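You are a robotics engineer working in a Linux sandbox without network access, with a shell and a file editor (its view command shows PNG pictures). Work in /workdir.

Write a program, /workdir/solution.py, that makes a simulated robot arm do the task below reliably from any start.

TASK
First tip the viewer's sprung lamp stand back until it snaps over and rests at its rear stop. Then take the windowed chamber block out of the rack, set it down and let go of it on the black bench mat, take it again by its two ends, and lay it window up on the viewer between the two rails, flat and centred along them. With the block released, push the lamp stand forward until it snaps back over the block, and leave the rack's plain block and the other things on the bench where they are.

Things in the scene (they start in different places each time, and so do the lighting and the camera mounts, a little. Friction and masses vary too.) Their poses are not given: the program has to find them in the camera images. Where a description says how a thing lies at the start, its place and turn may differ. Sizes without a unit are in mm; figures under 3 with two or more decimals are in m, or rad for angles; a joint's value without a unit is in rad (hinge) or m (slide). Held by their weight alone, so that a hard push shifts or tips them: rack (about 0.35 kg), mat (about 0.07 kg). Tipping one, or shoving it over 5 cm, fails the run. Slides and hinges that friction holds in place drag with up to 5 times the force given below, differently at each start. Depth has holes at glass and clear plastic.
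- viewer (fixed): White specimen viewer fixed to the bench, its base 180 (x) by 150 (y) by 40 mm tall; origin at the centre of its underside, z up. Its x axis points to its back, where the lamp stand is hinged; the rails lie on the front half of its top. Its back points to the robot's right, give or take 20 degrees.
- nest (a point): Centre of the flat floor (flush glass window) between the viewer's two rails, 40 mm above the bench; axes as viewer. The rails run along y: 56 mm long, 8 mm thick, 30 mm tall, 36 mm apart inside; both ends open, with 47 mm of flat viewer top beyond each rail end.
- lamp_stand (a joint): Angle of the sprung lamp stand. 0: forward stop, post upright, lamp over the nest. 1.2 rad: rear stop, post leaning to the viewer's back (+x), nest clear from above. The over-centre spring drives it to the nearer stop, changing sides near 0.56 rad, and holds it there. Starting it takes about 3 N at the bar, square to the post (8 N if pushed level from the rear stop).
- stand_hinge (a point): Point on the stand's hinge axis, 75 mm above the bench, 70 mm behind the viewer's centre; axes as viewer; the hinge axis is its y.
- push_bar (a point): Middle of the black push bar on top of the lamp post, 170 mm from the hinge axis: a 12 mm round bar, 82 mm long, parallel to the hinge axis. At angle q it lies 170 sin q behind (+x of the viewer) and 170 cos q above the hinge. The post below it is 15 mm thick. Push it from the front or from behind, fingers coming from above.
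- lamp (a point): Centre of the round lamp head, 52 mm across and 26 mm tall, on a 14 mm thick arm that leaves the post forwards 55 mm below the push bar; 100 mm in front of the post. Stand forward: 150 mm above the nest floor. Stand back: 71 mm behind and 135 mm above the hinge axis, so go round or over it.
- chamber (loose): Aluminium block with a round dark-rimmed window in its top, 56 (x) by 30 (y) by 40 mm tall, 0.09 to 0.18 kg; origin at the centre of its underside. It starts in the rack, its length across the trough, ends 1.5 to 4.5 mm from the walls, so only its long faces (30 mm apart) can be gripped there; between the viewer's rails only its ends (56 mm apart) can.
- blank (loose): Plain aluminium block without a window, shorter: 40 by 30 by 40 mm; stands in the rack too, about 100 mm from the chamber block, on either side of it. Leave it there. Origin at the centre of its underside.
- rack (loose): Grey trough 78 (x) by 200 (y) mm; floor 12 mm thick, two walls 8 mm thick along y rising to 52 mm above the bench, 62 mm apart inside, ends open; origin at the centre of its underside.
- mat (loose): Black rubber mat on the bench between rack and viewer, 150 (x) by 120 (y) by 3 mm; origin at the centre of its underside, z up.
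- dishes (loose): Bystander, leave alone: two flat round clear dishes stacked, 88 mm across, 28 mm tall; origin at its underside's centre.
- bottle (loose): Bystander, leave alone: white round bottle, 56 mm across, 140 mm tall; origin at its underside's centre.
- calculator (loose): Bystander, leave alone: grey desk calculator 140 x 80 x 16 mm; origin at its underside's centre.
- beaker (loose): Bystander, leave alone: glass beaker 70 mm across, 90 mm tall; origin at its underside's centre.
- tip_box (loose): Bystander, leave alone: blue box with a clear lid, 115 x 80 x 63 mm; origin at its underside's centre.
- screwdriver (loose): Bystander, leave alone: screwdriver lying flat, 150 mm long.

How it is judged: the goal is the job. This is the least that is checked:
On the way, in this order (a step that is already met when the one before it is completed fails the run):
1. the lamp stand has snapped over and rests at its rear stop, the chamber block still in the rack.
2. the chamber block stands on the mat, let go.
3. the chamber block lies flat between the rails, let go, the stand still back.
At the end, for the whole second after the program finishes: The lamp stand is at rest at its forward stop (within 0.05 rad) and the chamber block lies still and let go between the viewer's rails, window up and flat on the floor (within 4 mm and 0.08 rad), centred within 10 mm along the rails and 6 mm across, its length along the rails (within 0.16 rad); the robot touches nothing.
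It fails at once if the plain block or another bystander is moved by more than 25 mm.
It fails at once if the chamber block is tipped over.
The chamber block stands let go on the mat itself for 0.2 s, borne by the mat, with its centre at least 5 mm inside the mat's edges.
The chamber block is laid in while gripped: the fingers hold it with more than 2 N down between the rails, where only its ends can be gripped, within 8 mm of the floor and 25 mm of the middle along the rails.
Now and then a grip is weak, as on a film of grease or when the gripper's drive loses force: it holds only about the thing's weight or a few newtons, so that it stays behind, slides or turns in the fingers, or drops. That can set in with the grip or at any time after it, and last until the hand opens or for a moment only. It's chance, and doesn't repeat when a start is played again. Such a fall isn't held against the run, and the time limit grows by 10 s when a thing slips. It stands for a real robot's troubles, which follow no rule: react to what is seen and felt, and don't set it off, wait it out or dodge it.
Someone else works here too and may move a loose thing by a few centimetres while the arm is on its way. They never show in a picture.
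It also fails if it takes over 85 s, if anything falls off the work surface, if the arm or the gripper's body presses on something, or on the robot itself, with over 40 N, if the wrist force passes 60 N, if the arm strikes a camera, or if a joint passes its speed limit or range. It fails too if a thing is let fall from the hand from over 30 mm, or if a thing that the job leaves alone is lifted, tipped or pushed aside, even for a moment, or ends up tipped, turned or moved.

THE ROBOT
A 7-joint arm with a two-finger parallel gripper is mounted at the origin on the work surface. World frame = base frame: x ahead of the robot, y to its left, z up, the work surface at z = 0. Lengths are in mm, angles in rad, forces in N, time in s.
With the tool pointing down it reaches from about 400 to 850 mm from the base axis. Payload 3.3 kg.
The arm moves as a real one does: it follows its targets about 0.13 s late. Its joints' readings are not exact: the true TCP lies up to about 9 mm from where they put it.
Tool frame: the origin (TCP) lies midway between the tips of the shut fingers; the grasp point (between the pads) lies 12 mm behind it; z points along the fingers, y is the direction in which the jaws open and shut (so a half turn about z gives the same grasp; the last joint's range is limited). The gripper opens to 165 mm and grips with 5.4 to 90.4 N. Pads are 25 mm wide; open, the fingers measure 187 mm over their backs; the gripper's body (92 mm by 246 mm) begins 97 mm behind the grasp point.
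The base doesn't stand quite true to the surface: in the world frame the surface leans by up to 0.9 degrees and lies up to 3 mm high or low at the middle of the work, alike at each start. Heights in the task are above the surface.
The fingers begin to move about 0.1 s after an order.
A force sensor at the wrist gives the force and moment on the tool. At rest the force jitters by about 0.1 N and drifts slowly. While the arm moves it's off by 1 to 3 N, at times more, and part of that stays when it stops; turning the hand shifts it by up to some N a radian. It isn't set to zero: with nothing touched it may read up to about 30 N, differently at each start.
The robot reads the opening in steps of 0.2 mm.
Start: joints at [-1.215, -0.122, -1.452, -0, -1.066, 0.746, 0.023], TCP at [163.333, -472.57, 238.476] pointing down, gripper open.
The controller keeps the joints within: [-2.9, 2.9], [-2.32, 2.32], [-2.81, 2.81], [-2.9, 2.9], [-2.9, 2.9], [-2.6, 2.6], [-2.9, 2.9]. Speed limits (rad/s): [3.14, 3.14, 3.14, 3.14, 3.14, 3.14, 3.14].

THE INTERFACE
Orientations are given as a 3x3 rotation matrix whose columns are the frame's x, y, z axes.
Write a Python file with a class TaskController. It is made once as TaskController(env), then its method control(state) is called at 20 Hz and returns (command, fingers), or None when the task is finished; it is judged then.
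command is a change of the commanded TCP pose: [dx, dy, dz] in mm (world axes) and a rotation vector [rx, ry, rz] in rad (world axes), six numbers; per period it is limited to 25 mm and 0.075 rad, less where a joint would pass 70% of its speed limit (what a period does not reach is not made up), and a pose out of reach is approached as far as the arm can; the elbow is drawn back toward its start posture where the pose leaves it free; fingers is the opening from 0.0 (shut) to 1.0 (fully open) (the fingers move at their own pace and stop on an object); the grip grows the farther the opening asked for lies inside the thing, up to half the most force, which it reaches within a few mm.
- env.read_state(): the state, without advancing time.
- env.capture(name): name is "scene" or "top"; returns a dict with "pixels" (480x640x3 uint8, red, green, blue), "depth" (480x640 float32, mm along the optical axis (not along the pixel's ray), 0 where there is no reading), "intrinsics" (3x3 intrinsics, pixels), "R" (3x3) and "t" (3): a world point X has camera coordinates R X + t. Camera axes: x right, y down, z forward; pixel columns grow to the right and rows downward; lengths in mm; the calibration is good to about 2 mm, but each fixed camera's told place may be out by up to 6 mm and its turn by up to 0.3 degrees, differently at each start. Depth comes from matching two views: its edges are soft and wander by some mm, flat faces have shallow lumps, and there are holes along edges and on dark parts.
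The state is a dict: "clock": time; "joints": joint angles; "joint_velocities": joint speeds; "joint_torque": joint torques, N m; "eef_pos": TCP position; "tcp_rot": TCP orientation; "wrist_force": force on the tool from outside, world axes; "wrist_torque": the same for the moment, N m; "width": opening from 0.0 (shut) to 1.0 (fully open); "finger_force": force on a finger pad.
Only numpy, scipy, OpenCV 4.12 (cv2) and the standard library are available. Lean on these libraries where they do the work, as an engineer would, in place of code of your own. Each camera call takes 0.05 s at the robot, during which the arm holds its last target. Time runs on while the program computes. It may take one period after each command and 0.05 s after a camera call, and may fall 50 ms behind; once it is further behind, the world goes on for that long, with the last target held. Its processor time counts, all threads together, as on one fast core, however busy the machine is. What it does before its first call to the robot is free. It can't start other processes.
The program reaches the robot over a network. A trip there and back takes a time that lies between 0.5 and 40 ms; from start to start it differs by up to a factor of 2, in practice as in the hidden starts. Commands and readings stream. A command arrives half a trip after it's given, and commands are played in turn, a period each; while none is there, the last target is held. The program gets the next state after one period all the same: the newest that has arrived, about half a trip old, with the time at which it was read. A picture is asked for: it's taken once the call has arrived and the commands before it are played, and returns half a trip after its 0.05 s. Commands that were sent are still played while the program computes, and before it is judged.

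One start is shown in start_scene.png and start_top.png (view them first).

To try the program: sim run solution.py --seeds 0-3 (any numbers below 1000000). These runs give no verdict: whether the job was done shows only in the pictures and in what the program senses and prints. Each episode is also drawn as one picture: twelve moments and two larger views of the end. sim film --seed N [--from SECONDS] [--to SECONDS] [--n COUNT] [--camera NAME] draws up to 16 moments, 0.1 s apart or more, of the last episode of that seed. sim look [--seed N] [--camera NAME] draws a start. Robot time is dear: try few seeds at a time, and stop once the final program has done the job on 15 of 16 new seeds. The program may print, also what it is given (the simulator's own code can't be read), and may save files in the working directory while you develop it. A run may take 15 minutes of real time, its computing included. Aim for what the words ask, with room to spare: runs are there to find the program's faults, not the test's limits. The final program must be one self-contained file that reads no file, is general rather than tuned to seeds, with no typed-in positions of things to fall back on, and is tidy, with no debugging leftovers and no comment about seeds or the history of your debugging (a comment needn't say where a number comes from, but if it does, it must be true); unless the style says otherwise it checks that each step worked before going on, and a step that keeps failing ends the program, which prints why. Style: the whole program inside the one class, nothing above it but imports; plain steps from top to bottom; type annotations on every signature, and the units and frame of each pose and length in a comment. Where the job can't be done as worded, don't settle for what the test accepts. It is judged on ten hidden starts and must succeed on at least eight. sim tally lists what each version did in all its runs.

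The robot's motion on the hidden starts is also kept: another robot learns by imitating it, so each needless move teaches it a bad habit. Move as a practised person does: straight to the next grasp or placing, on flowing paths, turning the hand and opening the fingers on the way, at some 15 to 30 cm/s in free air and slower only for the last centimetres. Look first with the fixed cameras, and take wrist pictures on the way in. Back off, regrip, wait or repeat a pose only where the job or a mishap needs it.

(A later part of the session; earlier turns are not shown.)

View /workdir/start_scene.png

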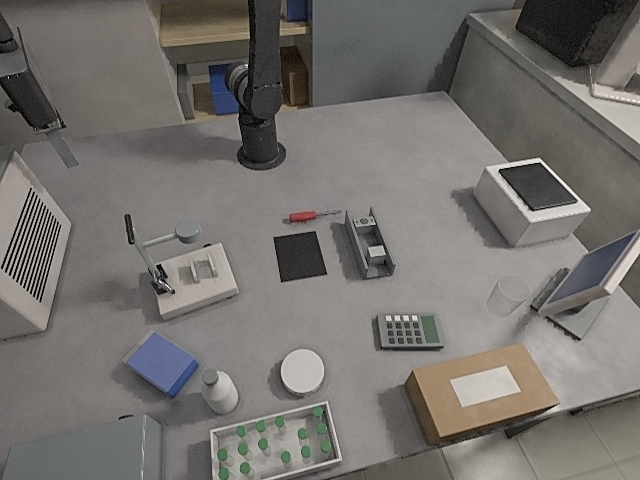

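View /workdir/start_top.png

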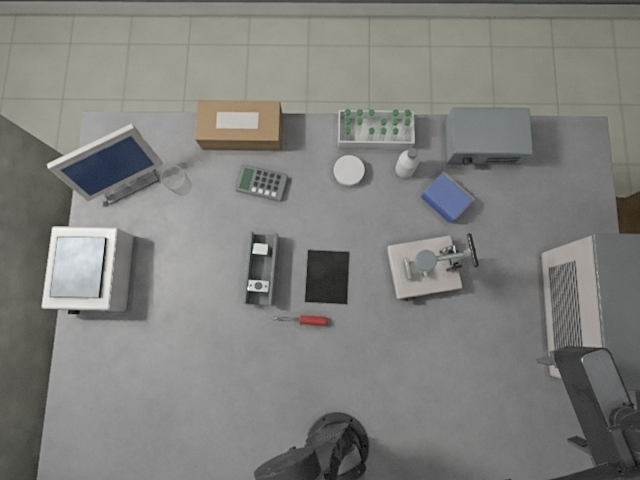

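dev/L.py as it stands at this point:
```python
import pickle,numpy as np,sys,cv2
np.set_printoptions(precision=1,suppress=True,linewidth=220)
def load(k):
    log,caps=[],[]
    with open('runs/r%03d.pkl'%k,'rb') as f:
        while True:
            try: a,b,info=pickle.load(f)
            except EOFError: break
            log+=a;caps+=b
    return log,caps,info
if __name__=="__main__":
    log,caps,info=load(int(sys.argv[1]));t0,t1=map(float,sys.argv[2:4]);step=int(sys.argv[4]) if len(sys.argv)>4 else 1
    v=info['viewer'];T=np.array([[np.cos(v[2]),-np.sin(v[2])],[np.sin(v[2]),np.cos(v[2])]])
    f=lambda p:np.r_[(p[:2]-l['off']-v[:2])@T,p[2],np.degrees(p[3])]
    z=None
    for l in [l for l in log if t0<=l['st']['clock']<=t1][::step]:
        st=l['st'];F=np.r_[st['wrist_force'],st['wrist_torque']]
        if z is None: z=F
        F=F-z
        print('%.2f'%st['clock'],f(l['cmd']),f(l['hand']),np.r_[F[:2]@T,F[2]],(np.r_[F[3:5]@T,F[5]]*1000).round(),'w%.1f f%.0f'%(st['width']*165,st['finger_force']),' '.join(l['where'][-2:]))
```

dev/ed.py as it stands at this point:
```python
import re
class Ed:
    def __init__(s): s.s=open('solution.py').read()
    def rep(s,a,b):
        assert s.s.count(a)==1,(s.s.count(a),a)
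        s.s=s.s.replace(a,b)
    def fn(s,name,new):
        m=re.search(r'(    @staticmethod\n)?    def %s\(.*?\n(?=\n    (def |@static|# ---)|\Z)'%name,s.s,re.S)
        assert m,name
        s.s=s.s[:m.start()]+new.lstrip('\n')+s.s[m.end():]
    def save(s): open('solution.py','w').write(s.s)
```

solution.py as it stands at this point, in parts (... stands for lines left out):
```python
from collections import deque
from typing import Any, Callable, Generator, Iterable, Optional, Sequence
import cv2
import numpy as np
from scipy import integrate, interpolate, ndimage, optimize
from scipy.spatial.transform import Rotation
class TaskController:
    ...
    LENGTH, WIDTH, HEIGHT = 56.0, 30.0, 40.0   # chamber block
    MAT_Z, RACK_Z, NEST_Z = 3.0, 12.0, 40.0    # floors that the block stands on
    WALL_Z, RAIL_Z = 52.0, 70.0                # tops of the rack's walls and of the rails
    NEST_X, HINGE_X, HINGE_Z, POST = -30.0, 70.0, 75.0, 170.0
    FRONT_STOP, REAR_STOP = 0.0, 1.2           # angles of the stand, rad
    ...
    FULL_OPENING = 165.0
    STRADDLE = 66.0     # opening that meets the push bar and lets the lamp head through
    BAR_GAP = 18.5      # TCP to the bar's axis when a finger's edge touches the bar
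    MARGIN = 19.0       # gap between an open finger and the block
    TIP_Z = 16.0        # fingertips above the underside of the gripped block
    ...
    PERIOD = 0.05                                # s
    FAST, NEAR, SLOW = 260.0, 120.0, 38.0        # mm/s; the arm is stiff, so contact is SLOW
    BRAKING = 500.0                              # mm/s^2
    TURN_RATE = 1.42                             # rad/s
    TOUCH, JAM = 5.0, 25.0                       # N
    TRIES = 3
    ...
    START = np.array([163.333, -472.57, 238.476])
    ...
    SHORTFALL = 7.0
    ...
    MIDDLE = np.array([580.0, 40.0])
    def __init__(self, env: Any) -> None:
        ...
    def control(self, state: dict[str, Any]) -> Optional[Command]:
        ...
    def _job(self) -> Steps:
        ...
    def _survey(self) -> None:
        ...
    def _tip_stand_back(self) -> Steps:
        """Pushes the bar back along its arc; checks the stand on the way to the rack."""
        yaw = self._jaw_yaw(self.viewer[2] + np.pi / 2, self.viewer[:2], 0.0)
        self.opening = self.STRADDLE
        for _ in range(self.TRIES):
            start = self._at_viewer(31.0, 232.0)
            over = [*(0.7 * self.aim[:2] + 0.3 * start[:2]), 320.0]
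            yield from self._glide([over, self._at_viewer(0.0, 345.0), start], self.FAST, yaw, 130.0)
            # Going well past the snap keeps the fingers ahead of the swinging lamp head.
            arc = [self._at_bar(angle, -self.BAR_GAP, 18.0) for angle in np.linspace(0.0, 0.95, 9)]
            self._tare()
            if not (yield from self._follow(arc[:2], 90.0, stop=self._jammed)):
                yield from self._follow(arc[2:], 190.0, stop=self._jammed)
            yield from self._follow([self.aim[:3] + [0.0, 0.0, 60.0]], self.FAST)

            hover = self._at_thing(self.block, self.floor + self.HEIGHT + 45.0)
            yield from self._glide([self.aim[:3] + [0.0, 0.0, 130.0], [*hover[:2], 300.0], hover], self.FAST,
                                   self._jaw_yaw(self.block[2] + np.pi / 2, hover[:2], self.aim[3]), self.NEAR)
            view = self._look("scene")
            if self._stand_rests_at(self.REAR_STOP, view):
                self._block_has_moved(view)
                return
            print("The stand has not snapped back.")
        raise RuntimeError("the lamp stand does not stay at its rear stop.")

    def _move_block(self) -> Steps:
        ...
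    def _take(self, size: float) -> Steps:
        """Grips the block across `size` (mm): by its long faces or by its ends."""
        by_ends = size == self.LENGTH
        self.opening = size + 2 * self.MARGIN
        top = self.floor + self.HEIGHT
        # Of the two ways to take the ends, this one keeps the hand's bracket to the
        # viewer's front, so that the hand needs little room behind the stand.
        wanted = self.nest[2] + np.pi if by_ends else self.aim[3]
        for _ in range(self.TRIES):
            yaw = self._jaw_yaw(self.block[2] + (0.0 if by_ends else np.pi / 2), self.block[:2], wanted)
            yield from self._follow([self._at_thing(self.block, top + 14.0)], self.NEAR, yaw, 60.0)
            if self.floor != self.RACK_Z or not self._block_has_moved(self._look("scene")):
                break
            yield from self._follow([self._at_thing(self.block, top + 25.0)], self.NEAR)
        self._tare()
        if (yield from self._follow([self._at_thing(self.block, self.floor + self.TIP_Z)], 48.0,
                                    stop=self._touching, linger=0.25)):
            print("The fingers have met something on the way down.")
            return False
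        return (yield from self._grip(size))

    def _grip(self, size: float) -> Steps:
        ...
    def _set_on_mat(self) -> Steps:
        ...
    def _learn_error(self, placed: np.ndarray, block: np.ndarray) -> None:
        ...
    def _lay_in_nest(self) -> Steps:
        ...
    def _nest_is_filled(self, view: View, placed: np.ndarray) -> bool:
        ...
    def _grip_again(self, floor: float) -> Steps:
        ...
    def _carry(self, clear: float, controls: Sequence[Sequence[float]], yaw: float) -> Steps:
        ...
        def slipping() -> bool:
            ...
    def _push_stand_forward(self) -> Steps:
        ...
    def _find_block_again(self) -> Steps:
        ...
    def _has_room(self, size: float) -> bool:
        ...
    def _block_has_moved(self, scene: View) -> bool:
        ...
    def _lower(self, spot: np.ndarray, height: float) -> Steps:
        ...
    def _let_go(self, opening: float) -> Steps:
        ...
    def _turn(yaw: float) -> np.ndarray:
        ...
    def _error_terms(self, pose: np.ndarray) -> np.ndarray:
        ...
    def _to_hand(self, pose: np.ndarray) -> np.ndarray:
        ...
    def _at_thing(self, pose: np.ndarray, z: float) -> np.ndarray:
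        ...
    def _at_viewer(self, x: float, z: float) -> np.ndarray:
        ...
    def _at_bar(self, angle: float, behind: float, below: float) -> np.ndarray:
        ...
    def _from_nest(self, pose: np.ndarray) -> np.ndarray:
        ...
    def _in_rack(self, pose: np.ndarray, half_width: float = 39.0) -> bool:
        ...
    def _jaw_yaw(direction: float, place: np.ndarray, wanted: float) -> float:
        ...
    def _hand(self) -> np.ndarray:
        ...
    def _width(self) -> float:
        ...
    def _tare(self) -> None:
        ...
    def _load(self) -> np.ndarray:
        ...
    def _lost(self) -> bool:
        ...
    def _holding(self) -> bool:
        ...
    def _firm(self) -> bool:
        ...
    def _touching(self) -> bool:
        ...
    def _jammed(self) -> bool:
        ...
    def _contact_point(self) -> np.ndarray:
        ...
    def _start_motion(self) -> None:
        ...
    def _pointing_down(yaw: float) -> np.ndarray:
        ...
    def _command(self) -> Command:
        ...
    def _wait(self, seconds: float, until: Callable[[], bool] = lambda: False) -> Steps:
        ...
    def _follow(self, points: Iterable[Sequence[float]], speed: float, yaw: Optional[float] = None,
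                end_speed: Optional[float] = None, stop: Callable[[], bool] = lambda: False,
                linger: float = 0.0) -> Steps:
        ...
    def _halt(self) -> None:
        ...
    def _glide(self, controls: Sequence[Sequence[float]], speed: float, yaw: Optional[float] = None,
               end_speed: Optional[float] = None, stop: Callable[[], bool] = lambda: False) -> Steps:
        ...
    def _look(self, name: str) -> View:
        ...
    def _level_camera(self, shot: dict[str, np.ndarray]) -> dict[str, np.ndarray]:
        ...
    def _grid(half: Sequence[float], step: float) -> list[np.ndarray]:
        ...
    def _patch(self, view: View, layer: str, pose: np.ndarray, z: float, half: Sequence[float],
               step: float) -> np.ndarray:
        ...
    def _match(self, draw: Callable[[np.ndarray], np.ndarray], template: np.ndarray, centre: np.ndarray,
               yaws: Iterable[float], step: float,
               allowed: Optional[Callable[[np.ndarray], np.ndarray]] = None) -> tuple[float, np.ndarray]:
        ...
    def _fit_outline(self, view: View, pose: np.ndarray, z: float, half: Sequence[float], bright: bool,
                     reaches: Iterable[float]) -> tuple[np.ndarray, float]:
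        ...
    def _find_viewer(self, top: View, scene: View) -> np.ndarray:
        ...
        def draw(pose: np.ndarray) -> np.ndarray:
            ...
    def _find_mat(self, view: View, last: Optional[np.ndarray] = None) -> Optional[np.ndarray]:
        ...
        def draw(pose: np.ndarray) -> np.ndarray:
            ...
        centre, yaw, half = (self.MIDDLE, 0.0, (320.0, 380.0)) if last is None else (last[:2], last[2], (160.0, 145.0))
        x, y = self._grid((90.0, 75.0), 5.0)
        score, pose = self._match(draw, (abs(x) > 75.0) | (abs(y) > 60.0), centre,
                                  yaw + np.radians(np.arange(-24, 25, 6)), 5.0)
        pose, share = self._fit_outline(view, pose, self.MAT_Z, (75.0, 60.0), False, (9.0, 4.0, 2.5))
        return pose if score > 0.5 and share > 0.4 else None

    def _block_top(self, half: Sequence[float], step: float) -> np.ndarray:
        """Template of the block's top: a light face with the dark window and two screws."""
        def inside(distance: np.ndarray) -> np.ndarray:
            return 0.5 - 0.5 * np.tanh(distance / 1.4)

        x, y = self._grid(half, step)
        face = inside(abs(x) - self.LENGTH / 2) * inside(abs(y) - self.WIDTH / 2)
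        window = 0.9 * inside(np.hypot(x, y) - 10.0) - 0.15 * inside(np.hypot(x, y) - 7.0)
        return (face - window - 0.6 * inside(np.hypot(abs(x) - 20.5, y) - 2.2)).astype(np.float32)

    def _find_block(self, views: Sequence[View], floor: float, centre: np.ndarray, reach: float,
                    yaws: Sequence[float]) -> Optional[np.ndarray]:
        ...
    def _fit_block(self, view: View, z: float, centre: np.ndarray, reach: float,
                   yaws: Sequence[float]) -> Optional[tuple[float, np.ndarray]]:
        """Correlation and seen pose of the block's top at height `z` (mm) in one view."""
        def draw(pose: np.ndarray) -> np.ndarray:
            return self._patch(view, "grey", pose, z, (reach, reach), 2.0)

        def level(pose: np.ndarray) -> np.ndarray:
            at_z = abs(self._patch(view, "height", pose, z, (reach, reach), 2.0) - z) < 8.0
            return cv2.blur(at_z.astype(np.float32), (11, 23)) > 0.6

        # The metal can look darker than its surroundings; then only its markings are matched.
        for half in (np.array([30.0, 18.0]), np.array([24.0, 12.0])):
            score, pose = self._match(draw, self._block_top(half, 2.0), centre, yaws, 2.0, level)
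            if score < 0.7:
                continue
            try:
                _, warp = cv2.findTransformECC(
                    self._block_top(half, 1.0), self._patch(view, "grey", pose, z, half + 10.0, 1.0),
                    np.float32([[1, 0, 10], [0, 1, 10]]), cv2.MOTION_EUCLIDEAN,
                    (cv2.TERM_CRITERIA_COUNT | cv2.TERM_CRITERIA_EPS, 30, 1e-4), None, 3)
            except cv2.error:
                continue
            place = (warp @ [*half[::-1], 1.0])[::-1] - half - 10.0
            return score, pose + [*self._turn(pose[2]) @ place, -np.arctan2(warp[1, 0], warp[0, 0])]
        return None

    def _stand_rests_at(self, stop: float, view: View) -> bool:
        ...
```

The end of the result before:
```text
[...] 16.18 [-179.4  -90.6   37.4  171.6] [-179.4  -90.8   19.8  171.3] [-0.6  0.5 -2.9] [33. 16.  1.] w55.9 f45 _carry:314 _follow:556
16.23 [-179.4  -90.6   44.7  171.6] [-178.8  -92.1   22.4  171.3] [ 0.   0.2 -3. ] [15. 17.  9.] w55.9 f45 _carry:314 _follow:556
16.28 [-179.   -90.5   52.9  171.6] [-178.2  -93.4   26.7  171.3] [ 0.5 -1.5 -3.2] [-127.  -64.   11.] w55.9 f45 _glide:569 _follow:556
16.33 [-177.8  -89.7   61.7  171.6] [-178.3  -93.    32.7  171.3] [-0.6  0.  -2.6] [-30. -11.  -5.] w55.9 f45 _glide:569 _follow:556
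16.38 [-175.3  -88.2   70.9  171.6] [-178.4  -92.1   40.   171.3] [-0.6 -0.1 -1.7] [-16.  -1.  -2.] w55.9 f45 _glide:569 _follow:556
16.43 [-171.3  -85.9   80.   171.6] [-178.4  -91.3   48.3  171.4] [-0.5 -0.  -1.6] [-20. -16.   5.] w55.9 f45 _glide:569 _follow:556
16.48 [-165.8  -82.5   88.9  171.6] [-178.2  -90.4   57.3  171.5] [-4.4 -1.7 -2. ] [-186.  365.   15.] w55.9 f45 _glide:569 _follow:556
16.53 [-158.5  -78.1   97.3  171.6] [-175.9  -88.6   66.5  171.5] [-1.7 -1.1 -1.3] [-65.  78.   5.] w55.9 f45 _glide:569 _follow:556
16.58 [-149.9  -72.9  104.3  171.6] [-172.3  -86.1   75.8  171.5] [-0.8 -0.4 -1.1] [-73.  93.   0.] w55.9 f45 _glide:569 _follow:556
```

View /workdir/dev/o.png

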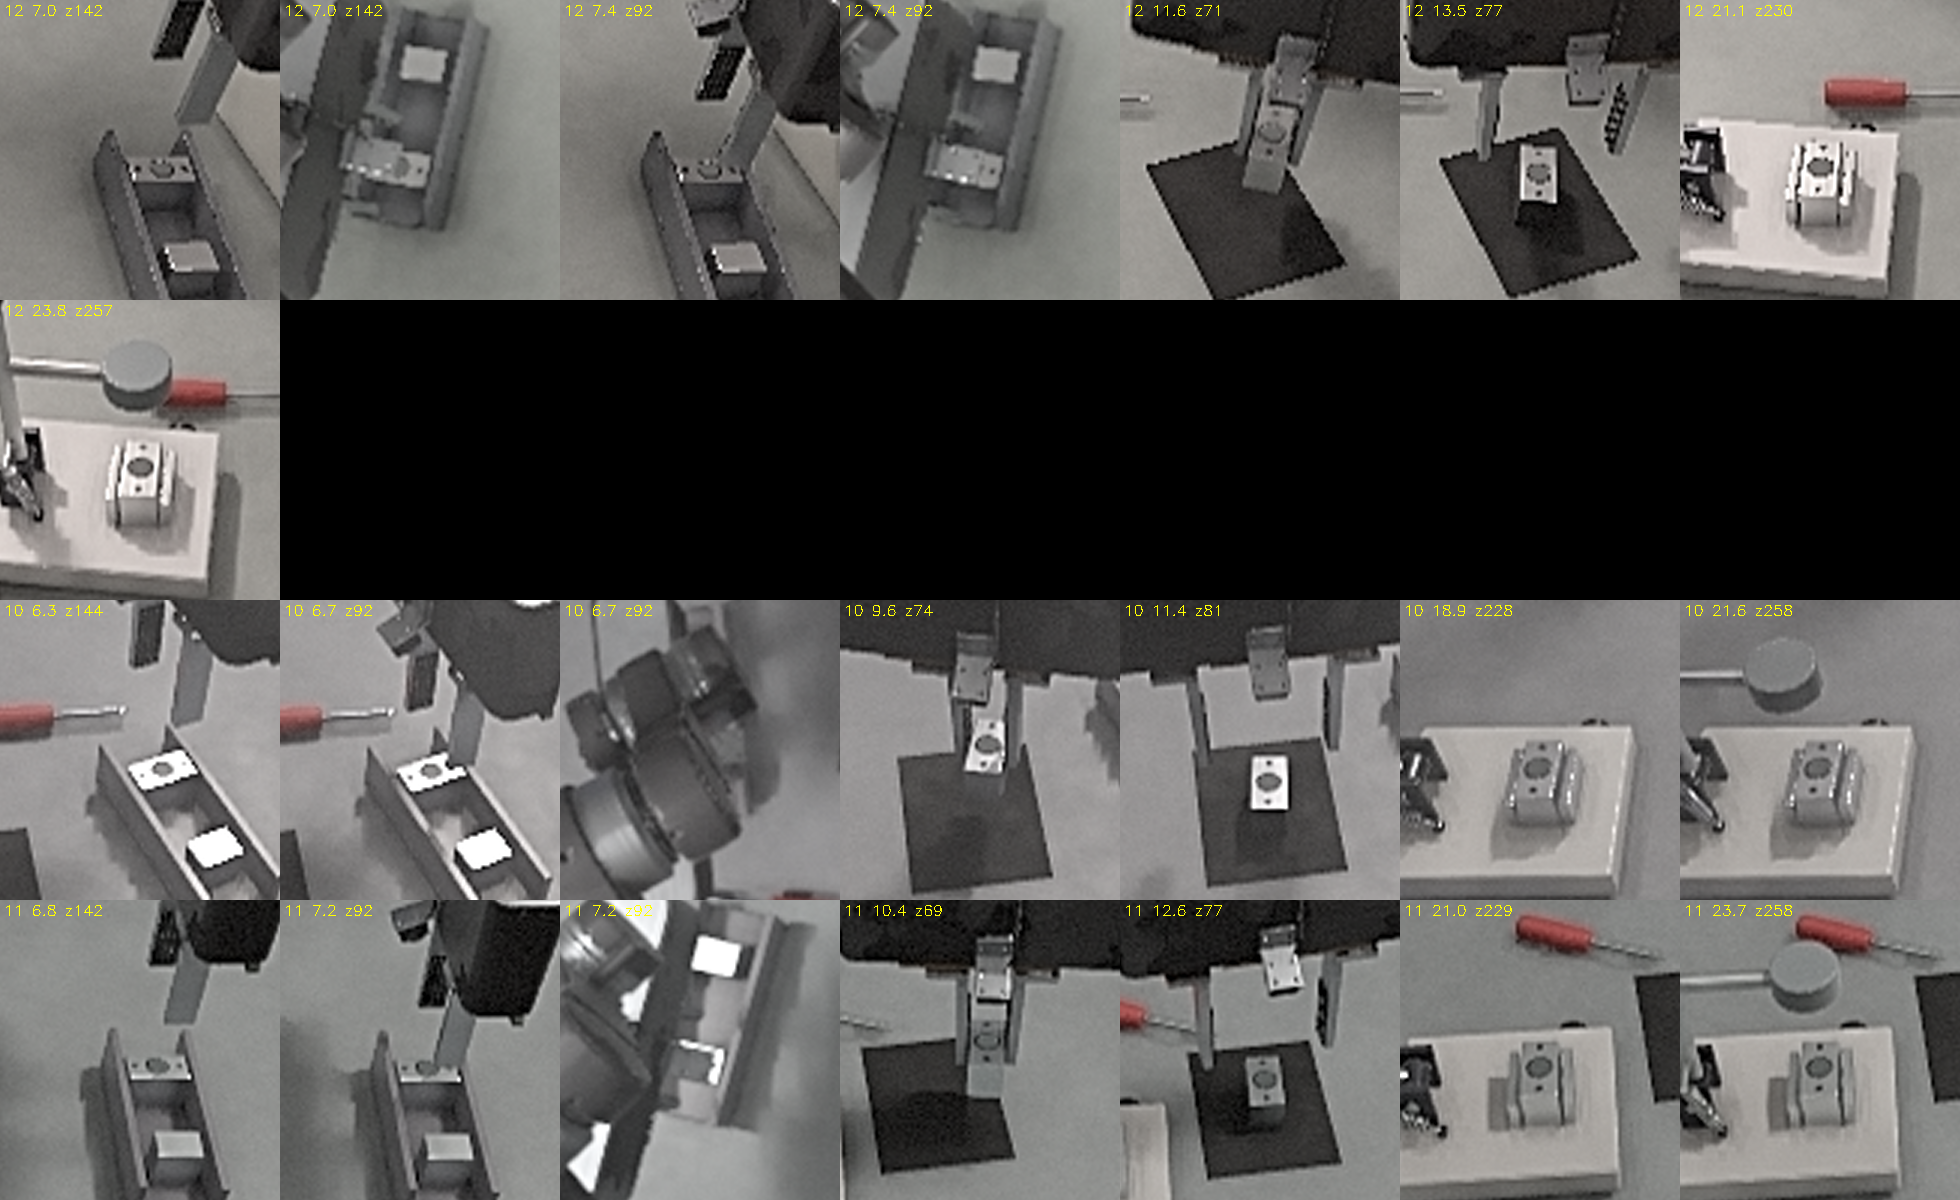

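```bash
cd /workdir; cat > dev/tp.py <<'E'
import sys,os;sys.path[:0]=['dev','.']
from L import *
from solution import TaskController as T
def tpl(c,half,step,glass,rin=8.0,rim=.9,scr=.6):
    ins=lambda d:.5-.5*np.tanh(d/1.4)
    x,y=c._grid(half,step);r=np.hypot(x,y)
    return (ins(abs(x)-28)*ins(abs(y)-15)-rim*ins(r-10.3)+glass*ins(r-rin)-scr*ins(np.hypot(abs(x)-20.5,y)-2.2)).astype('f4')
V=[((30,18),.15),((30,18),.7),((24,12),.15),((24,12),.5),((24,12),.8)]
ims=[]
for k in range(len(os.listdir('runs'))):
    log,caps,info=load(k);it=iter(caps)
    class E:
        def capture(s,n): return next(it)[2]
    c=T(E());c._survey();vs=[c._look(x[1]) for x in caps[2:]]
    if k in(0,3,4):continue
    it=iter(caps);v0=c._look('scene')
    late=[v for v,x in zip(vs[1:3],caps[3:5]) if x[1]=='scene'][:1]
    for nm,v,z,p in [('first',v0,52,c.block),('early',vs[0],52,c.block),('late',late[0],52,c.block),('mat',vs[-3],43,info['block']),('nest',vs[-2],80,c.nest)]:
        ims.append(cv2.resize(c._patch(v,'grey',p,z,(40,28),1.).T,None,fx=3,fy=3))
        out=[]
        for half,g in V:
            best=[0,0]
            for dy in (-10,0,10):
                pose=p+[0,0,np.radians(dy)];t=tpl(c,half,2.,g)
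                pa=c._patch(v,'grey',pose,z,(170,170),2.);pa[::2,::2]+=.02*np.ptp(pa)
                sc=cv2.matchTemplate(pa,t,cv2.TM_CCOEFF_NORMED);r,q=np.array(t.shape)//2
                al=(cv2.blur((abs(c._patch(v,'height',pose,z,(170,170),2.)-z)<8).astype('f4'),(11,23))>.6)[r:-r,q:-q]
                sc*=al;m=np.array(sc.shape)//2;w=sc[m[0]-3:m[0]+4,m[1]-3:m[1]+4];best[0]=max(best[0],w.max());w[:]=0;best[1]=max(best[1],sc.max())
            out.append('%.2f/%.2f'%tuple(best))
        print(k,nm.ljust(5),*out)
while len(ims)%5: ims.append(ims[0]*0)
cv2.imwrite('dev/o.png',np.vstack([np.hstack(ims[i:i+5]) for i in range(0,len(ims),5)])[:2000])
E
python3 dev/tp.py
```

View /workdir/dev/o.png

```text
1 first 0.91/0.46 0.86/0.49 0.96/0.39 0.91/0.31 0.69/0.21
1 early 0.90/0.46 0.85/0.49 0.96/0.41 0.90/0.33 0.67/0.22
1 late  0.88/0.45 0.81/0.47 0.94/0.43 0.90/0.37 0.71/0.23
1 mat   0.92/0.66 0.94/0.71 0.93/0.50 0.84/0.47 0.58/0.36
1 nest  0.72/0.38 0.61/0.35 0.93/0.51 0.91/0.48 0.74/0.38
2 first 0.88/0.44 0.84/0.44 0.90/0.42 0.91/0.40 0.78/0.31
2 early 0.84/0.45 0.80/0.44 0.82/0.33 0.84/0.32 0.74/0.25
2 late  0.67/0.41 0.64/0.43 0.66/0.25 0.68/0.23 0.61/0.16
2 mat   0.88/0.52 0.90/0.55 0.76/0.15 0.85/0.11 0.85/0.06
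2 nest  0.59/0.40 0.50/0.44 0.83/0.57 0.86/0.52 0.78/0.37
5 first 0.92/0.50 0.84/0.47 0.93/0.47 0.91/0.39 0.72/0.24
5 early 0.92/0.50 0.85/0.48 0.94/0.50 0.90/0.41 0.72/0.23
5 late  0.85/0.39 0.78/0.41 0.88/0.41 0.87/0.33 0.72/0.21
5 mat   0.97/0.52 0.93/0.56 0.98/0.20 0.94/0.25 0.74/0.28
5 nest  0.69/0.33 0.56/0.29 0.93/0.52 0.91/0.48 0.74/0.38
6 first 0.74/0.37 0.67/0.46 0.87/0.44 0.89/0.39 0.79/0.29
6 early 0.75/0.39 0.69/0.46 0.85/0.42 0.88/0.39 0.80/0.29
6 late  0.46/0.37 0.45/0.47 0.42/0.39 0.48/0.36 0.49/0.28
6 mat   0.94/0.60 0.93/0.68 0.90/0.45 0.90/0.42 0.76/0.32
6 nest  0.69/0.37 0.55/0.30 0.93/0.50 0.84/0.48 0.59/0.41
7 first 0.76/0.37 0.73/0.33 0.85/0.41 0.89/0.36 0.81/0.24
7 early 0.76/0.37 0.73/0.35 0.83/0.40 0.88/0.35 0.81/0.27
7 late  0.27/0.31 0.23/0.37 0.31/0.36 0.26/0.32 0.15/0.25
7 mat   0.92/0.57 0.93/0.63 0.88/0.25 0.90/0.22 0.79/0.13
7 nest  0.34/0.34 0.24/0.34 0.84/0.50 0.88/0.49 0.81/0.39
8 first 0.88/0.42 0.81/0.42 0.93/0.41 0.89/0.36 0.69/0.24
8 early 0.88/0.41 0.81/0.42 0.94/0.41 0.89/0.36 0.69/0.24
8 late  0.71/0.39 0.66/0.43 0.63/0.32 0.59/0.24 0.45/0.19
8 mat   0.83/0.68 0.85/0.77 0.61/0.67 0.63/0.58 0.55/0.41
8 nest  0.20/0.32 0.08/0.38 0.76/0.56 0.81/0.55 0.77/0.46
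9 first 0.82/0.42 0.71/0.47 0.91/0.58 0.90/0.51 0.76/0.33
9 early 0.82/0.42 0.71/0.47 0.90/0.58 0.90/0.51 0.76/0.33
9 late  0.72/0.35 0.63/0.47 0.72/0.48 0.70/0.42 0.57/0.29
9 mat   0.93/0.56 0.90/0.65 0.88/0.53 0.89/0.50 0.76/0.41
9 nest  0.60/0.38 0.47/0.38 0.85/0.54 0.89/0.52 0.82/0.41
10 first 0.88/0.44 0.80/0.46 0.93/0.42 0.83/0.37 0.58/0.24
10 early 0.87/0.43 0.80/0.45 0.93/0.30 0.82/0.25 0.56/0.23
10 late  0.69/0.40 0.65/0.47 0.60/0.43 0.54/0.37 0.39/0.30
10 mat   0.96/0.52 0.90/0.54 0.94/0.22 0.91/0.19 0.73/0.11
10 nest  0.42/0.28 0.28/0.24 0.88/0.45 0.89/0.41 0.78/0.37
11 first 0.71/0.44 0.64/0.47 0.87/0.57 0.87/0.52 0.74/0.37
11 early 0.71/0.46 0.64/0.47 0.87/0.57 0.88/0.52 0.74/0.38
11 late  0.58/0.47 0.54/0.47 0.66/0.57 0.67/0.49 0.59/0.29
11 mat   0.90/0.56 0.90/0.60 0.82/0.61 0.86/0.57 0.80/0.42
11 nest  0.34/0.36 0.25/0.44 0.86/0.54 0.89/0.53 0.80/0.43
12 first 0.59/0.41 0.56/0.45 0.77/0.52 0.82/0.47 0.76/0.36
12 early 0.66/0.41 0.67/0.45 0.62/0.55 0.70/0.47 0.71/0.31
12 late  0.48/0.42 0.51/0.45 0.37/0.49 0.48/0.43 0.57/0.35
12 mat   0.90/0.50 0.91/0.55 0.82/0.38 0.84/0.35 0.73/0.26
12 nest  0.67/0.33 0.54/0.34 0.91/0.52 0.90/0.48 0.74/0.39
[ WARN:0@2.166] global loadsave.cpp:1063 imwrite_ Unsupported depth image for selected encoder is fallbacked to CV_8U.
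```

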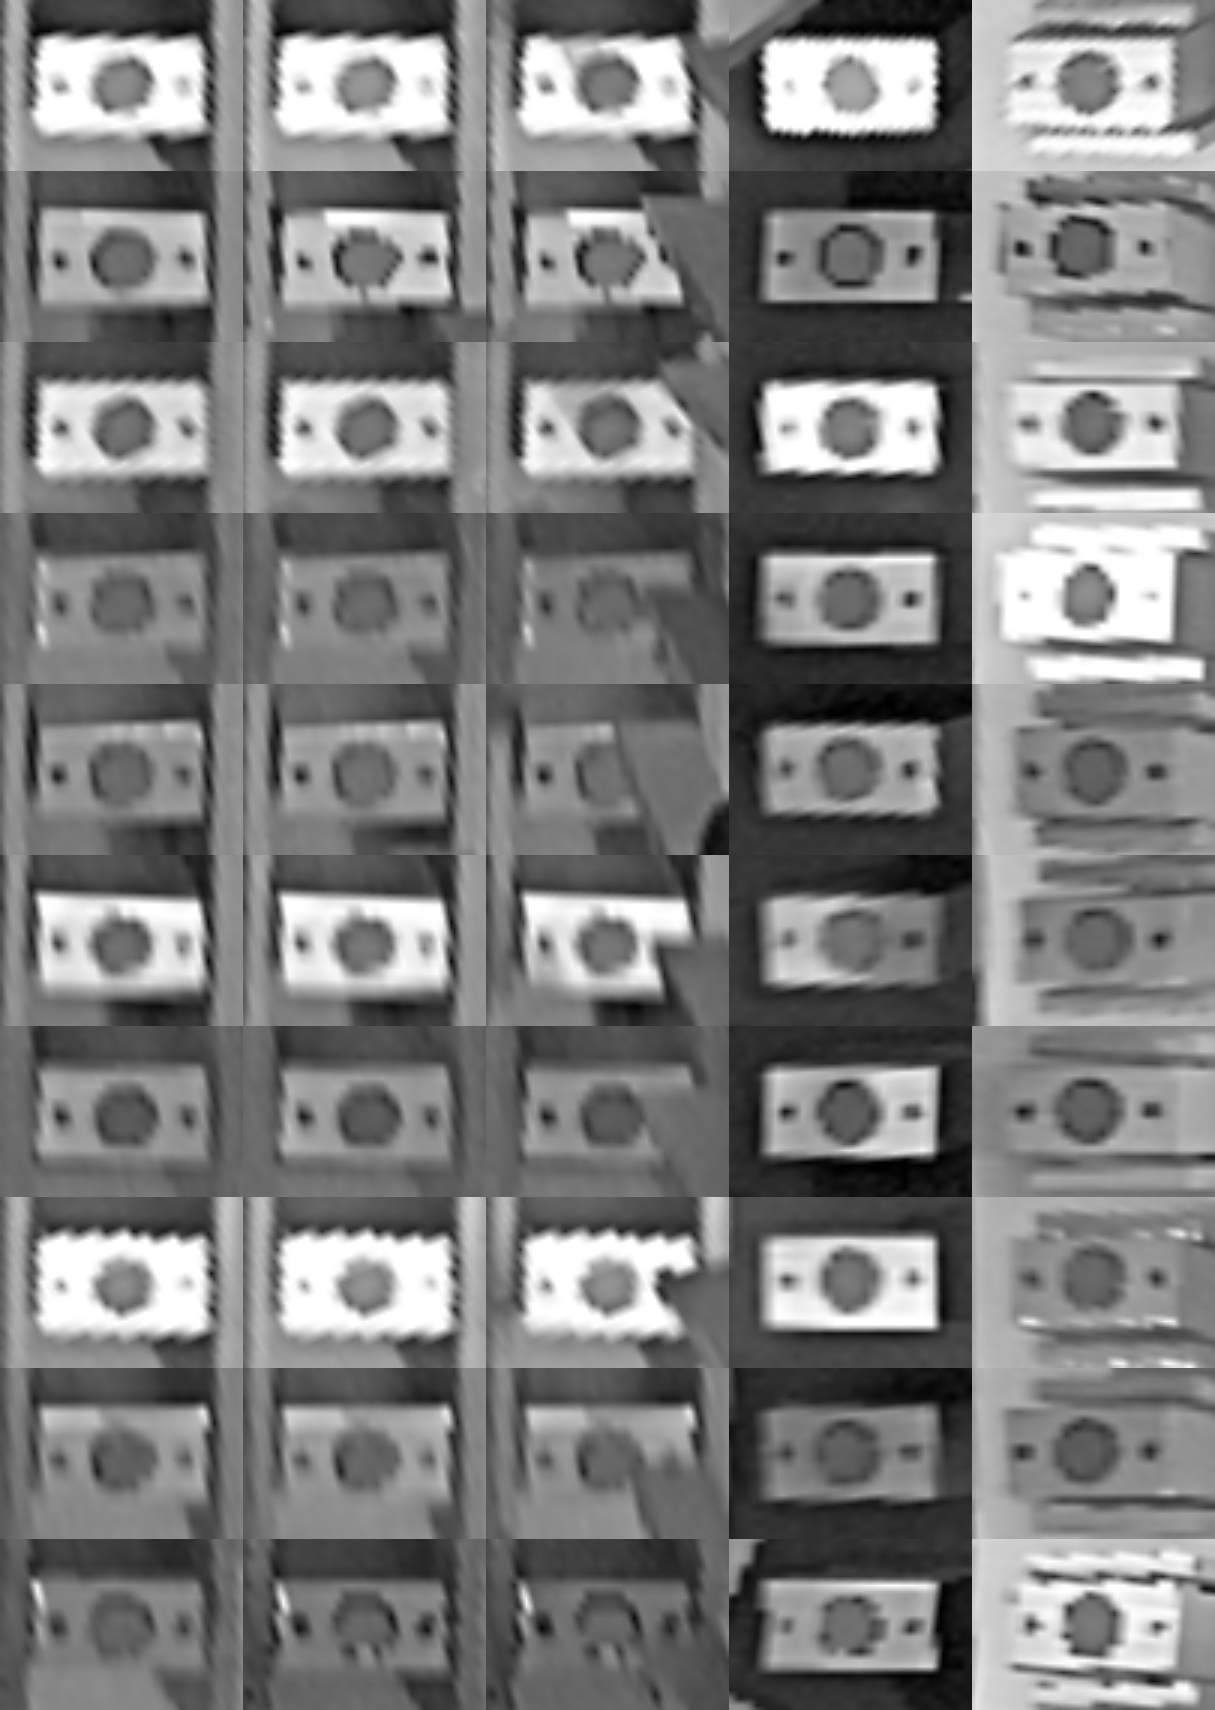

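```bash
cd /workdir; python3 - <<'E'
import sys;sys.path.insert(0,'dev')
from ed import Ed
e=Ed()
e.fn('_block_top','''
    def _block_top(self, half: Sequence[float], glass: float, step: float) -> np.ndarray:
        """Template of the block's top on the cells of _grid: a face of brightness 1 with two
        screws and the dark-rimmed window, whose glass has brightness `glass`."""
        def inside(distance: np.ndarray) -> np.ndarray:
            return 0.5 - 0.5 * np.tanh(distance / 1.4)

        x, y = self._grid(half, step)
        face = inside(abs(x) - self.LENGTH / 2) * inside(abs(y) - self.WIDTH / 2)
        window = 0.9 * inside(np.hypot(x, y) - 10.3) - (glass - 0.1) * inside(np.hypot(x, y) - 8.0)
        return (face - window - 0.6 * inside(np.hypot(abs(x) - 20.5, y) - 2.2)).astype(np.float32)
''')
e.rep('''        # The metal can look darker than its surroundings; then only its markings are matched.
        for half in (np.array([30.0, 18.0]), np.array([24.0, 12.0])):
            score, pose = self._match(draw, self._block_top(half, 2.0), centre, yaws, 2.0, level)
            if score < 0.7:
''','''        # The metal can look darker than its surroundings, or as dark as the glass; then only
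        # the markings inside its outline are matched.
        outline, markings = np.array([30.0, 18.0]), np.array([24.0, 12.0])
        for half, glass, least in ((outline, 0.25, 0.75), (markings, 0.6, 0.66), (markings, 0.9, 0.56)):
            score, pose = self._match(draw, self._block_top(half, glass, 2.0), centre, yaws, 2.0, level)
            if score < least:
''')
e.rep("self._block_top(half, 1.0)","self._block_top(half, glass, 1.0)")
e.fn('_block_has_moved','''
    def _look_into_rack(self, view: View) -> Optional[float]:
        """Follows the block if someone has moved it. Returns how far (mm), or None if it is hidden."""
        yaws = self.block[2] + np.radians([-20, -10, 0, 10, 20])
        seen = self._find_block([view], self.RACK_Z, self.block[:2], 100.0, yaws)
        if seen is None:
            return None
        distance = float(np.linalg.norm(seen[:2] - self.block[:2]))
        if distance < 6.0:
            return 0.0
        print("The block has been moved.")
        self.block = self.slot = seen
        return distance
''')
e.rep('''                self._block_has_moved(view)
''','''                if self._look_into_rack(view) is None:
                    self._look_into_rack(self._look("top"))
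''')
e.rep('''not self._block_has_moved(self._look("scene")):''','''not self._look_into_rack(self._look("scene")):''')
e.save()
E
cat > dev/inj.py <<'E'

Logged=TaskController
class TaskController(Logged):
    def _survey(s):
        super()._survey();s.k=int(s.fn[-7:-4]);s.mode=MODES[int(s.viewer[0])%1 if len(MODES)==1 else min(range(len(XS)),key=lambda i:abs(XS[i]-s.viewer[0]))];s.say('MODE',s.mode);s.t0=None
        if 'rack' in s.mode: s.block=s.block+[22,-20,0]
    def _lay_in_nest(s):
        n=s.nest.copy()
        if 'bias' in s.mode: s.nest=n+[*s._turn(n[2])@[0,s.mode['bias']],0]
        r=yield from super()._lay_in_nest()
        s.nest=n;return r
    def _nest_is_filled(s,v,p):
        s.nest=s.viewer+[*s._turn(s.viewer[2])@[s.NEST_X,0],np.pi/2];return super()._nest_is_filled(v,p)
    def _contact_point(s):
        r=super()._contact_point();s.say('contact',r@s._turn(s.aim[3]),s.contact);return r
    def control(s,st):
        r=super().control(st)
        if r is None: return r
        key={30:'drop1',56:'drop2'}.get(s.held)
        if key in s.mode and np.linalg.norm(s._hand()[:2]-s.grasp[:2])>s.mode[key]:
            s.mode.pop(key);s.t0=st['clock'];s.say('DROP',s._hand())
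        if s.t0 is not None and st['clock']-s.t0<.25 and s.held: return r[0],(s.held+2)/165
        return r
E
cat > dev/m.py <<'E'

XS=[476.9,525.3,501.2]
MODES=[{'rack':1,'bias':5.0},{'drop1':95,'bias':-5.0},{'drop2':130}]
E
python3 dev/mk.py dev/m.py dev/inj.py; sim run dev/run.py --seeds 10,12,13
```

```text
seed 10: ran (23.82 s, 0.05 s of it while the program computed)
  peaks (forces smoothed over 0.04 s; joint_speed as a share of its limit): {'wrist_N': 19.91, 'joint_speed': 0.59}
  printed:
    runs/r015.pkl
    0.00 block 12.0 [395.7 231.8  99.3] 
    0.00 viewer [ 476.9 -209.4 -102.3] mat [464.1  40.1  -4.8] block [395.7 231.8  99.3] off [-2.4 -2.2 -7.   0. ]
    0.00 MODE {'rack': 1, 'bias': 5.0}
    6.21 block 12.0 [394.5 232.1  99.8] 
    The block has been moved.
    6.66 block 12.0 None 
    9.56 mat [464.   40.1  -4.7]
    11.42 block 3.0 [468.3  41.8 -11.5] 
    11.42 error [-3.1 -3.6 -7.7 -0.9]
    The block has met a rail.
    15.87 contact [ -8.5 -11.3] [-2.5  1.6 13.1  0.5  0.5  0. ]
    19.77 block 40.0 [ 481.5 -179.4  -13.6] ('nest err', array([-1.9,  0.3]))
    19.77 error [-0.8 -4.7 -8.7 -0.2]
    Done.
seed 12: ran (14.5 s, 0.33 s of it while the program computed)
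  peaks (forces smoothed over 0.04 s; joint_speed as a share of its limit): {'wrist_N': 3.94, 'joint_speed': 0.55}
  printed:
    runs/r014.pkl
    0.00 block 12.0 [489.8 412.9  79.1] 
    0.00 viewer [ 525.3   13.2 -101.2] mat [580.4 202.3   2.8] block [489.8 412.9  79.1] off [-0.7  0.8 -7.   0. ]
    0.00 MODE {'drop1': 95, 'bias': -5.0}
    6.87 block 12.0 [488.6 413.8  79.5] 
    7.22 block 12.0 None 
    9.78 DROP [524.1 320.2 103.    0.4]
    The block has slipped from the fingers.
    11.18 block 12.0 None 
    11.18 block 3.0 None 
    11.18 block 40.0 None 
    11.18 block 70.0 None 
    11.91 block 12.0 None 
    11.91 block 3.0 None 
    11.91 block 40.0 None 
    11.91 block 70.0 None 
    13.05 block 12.0 None 
    13.05 block 3.0 None 
    13.05 block 40.0 None 
    13.05 block 70.0 None 
    Stopped: the chamber block is not to be seen standing window up.
seed 13: stopped at 18.12 s: the force at the wrist passed 60 N (18.12 s, 0.06 s of it while the program computed)
  peaks (forces smoothed over 0.04 s; joint_speed as a share of its limit): {'wrist_N': 61.12, 'joint_speed': 0.59}; upsets: ['mat was moved 32 mm at 5.8 s']
  printed:
    runs/r013.pkl
    0.00 block 12.0 [400.2 375.6  75.9] 
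    0.00 viewer [501.2 -84.1 -98.3] mat [450.6 131.6  -4.4] block [400.2 375.6  75.9] off [ 3.1  0.6 -7.   0. ]
    0.00 MODE {'drop2': 130}
    6.82 block 12.0 [399.1 376.1  75.5] 
    7.17 block 12.0 [398.9 376.4  76.6] 
    10.38 mat [433.1 105.   -4.6]
    The mat has been moved.
    12.53 block 3.0 [436.8 106.7  -8.3] 
    12.53 error [ 2.7 -0.8 -7.6 -0.8]
    16.13 DROP [485.3 -21.2 122.6   3. ]
    The block has slipped from the fingers.
    17.28 block 12.0 None 
    17.28 block 3.0 [526.1 -50.4 -28.6] 
seed 10 drawn, picture: /workdir/pics/film_25_10.png
seed 12 drawn, picture: /workdir/pics/film_25_12.png
seed 13 drawn, picture: /workdir/pics/film_25_13.png
3 run
```

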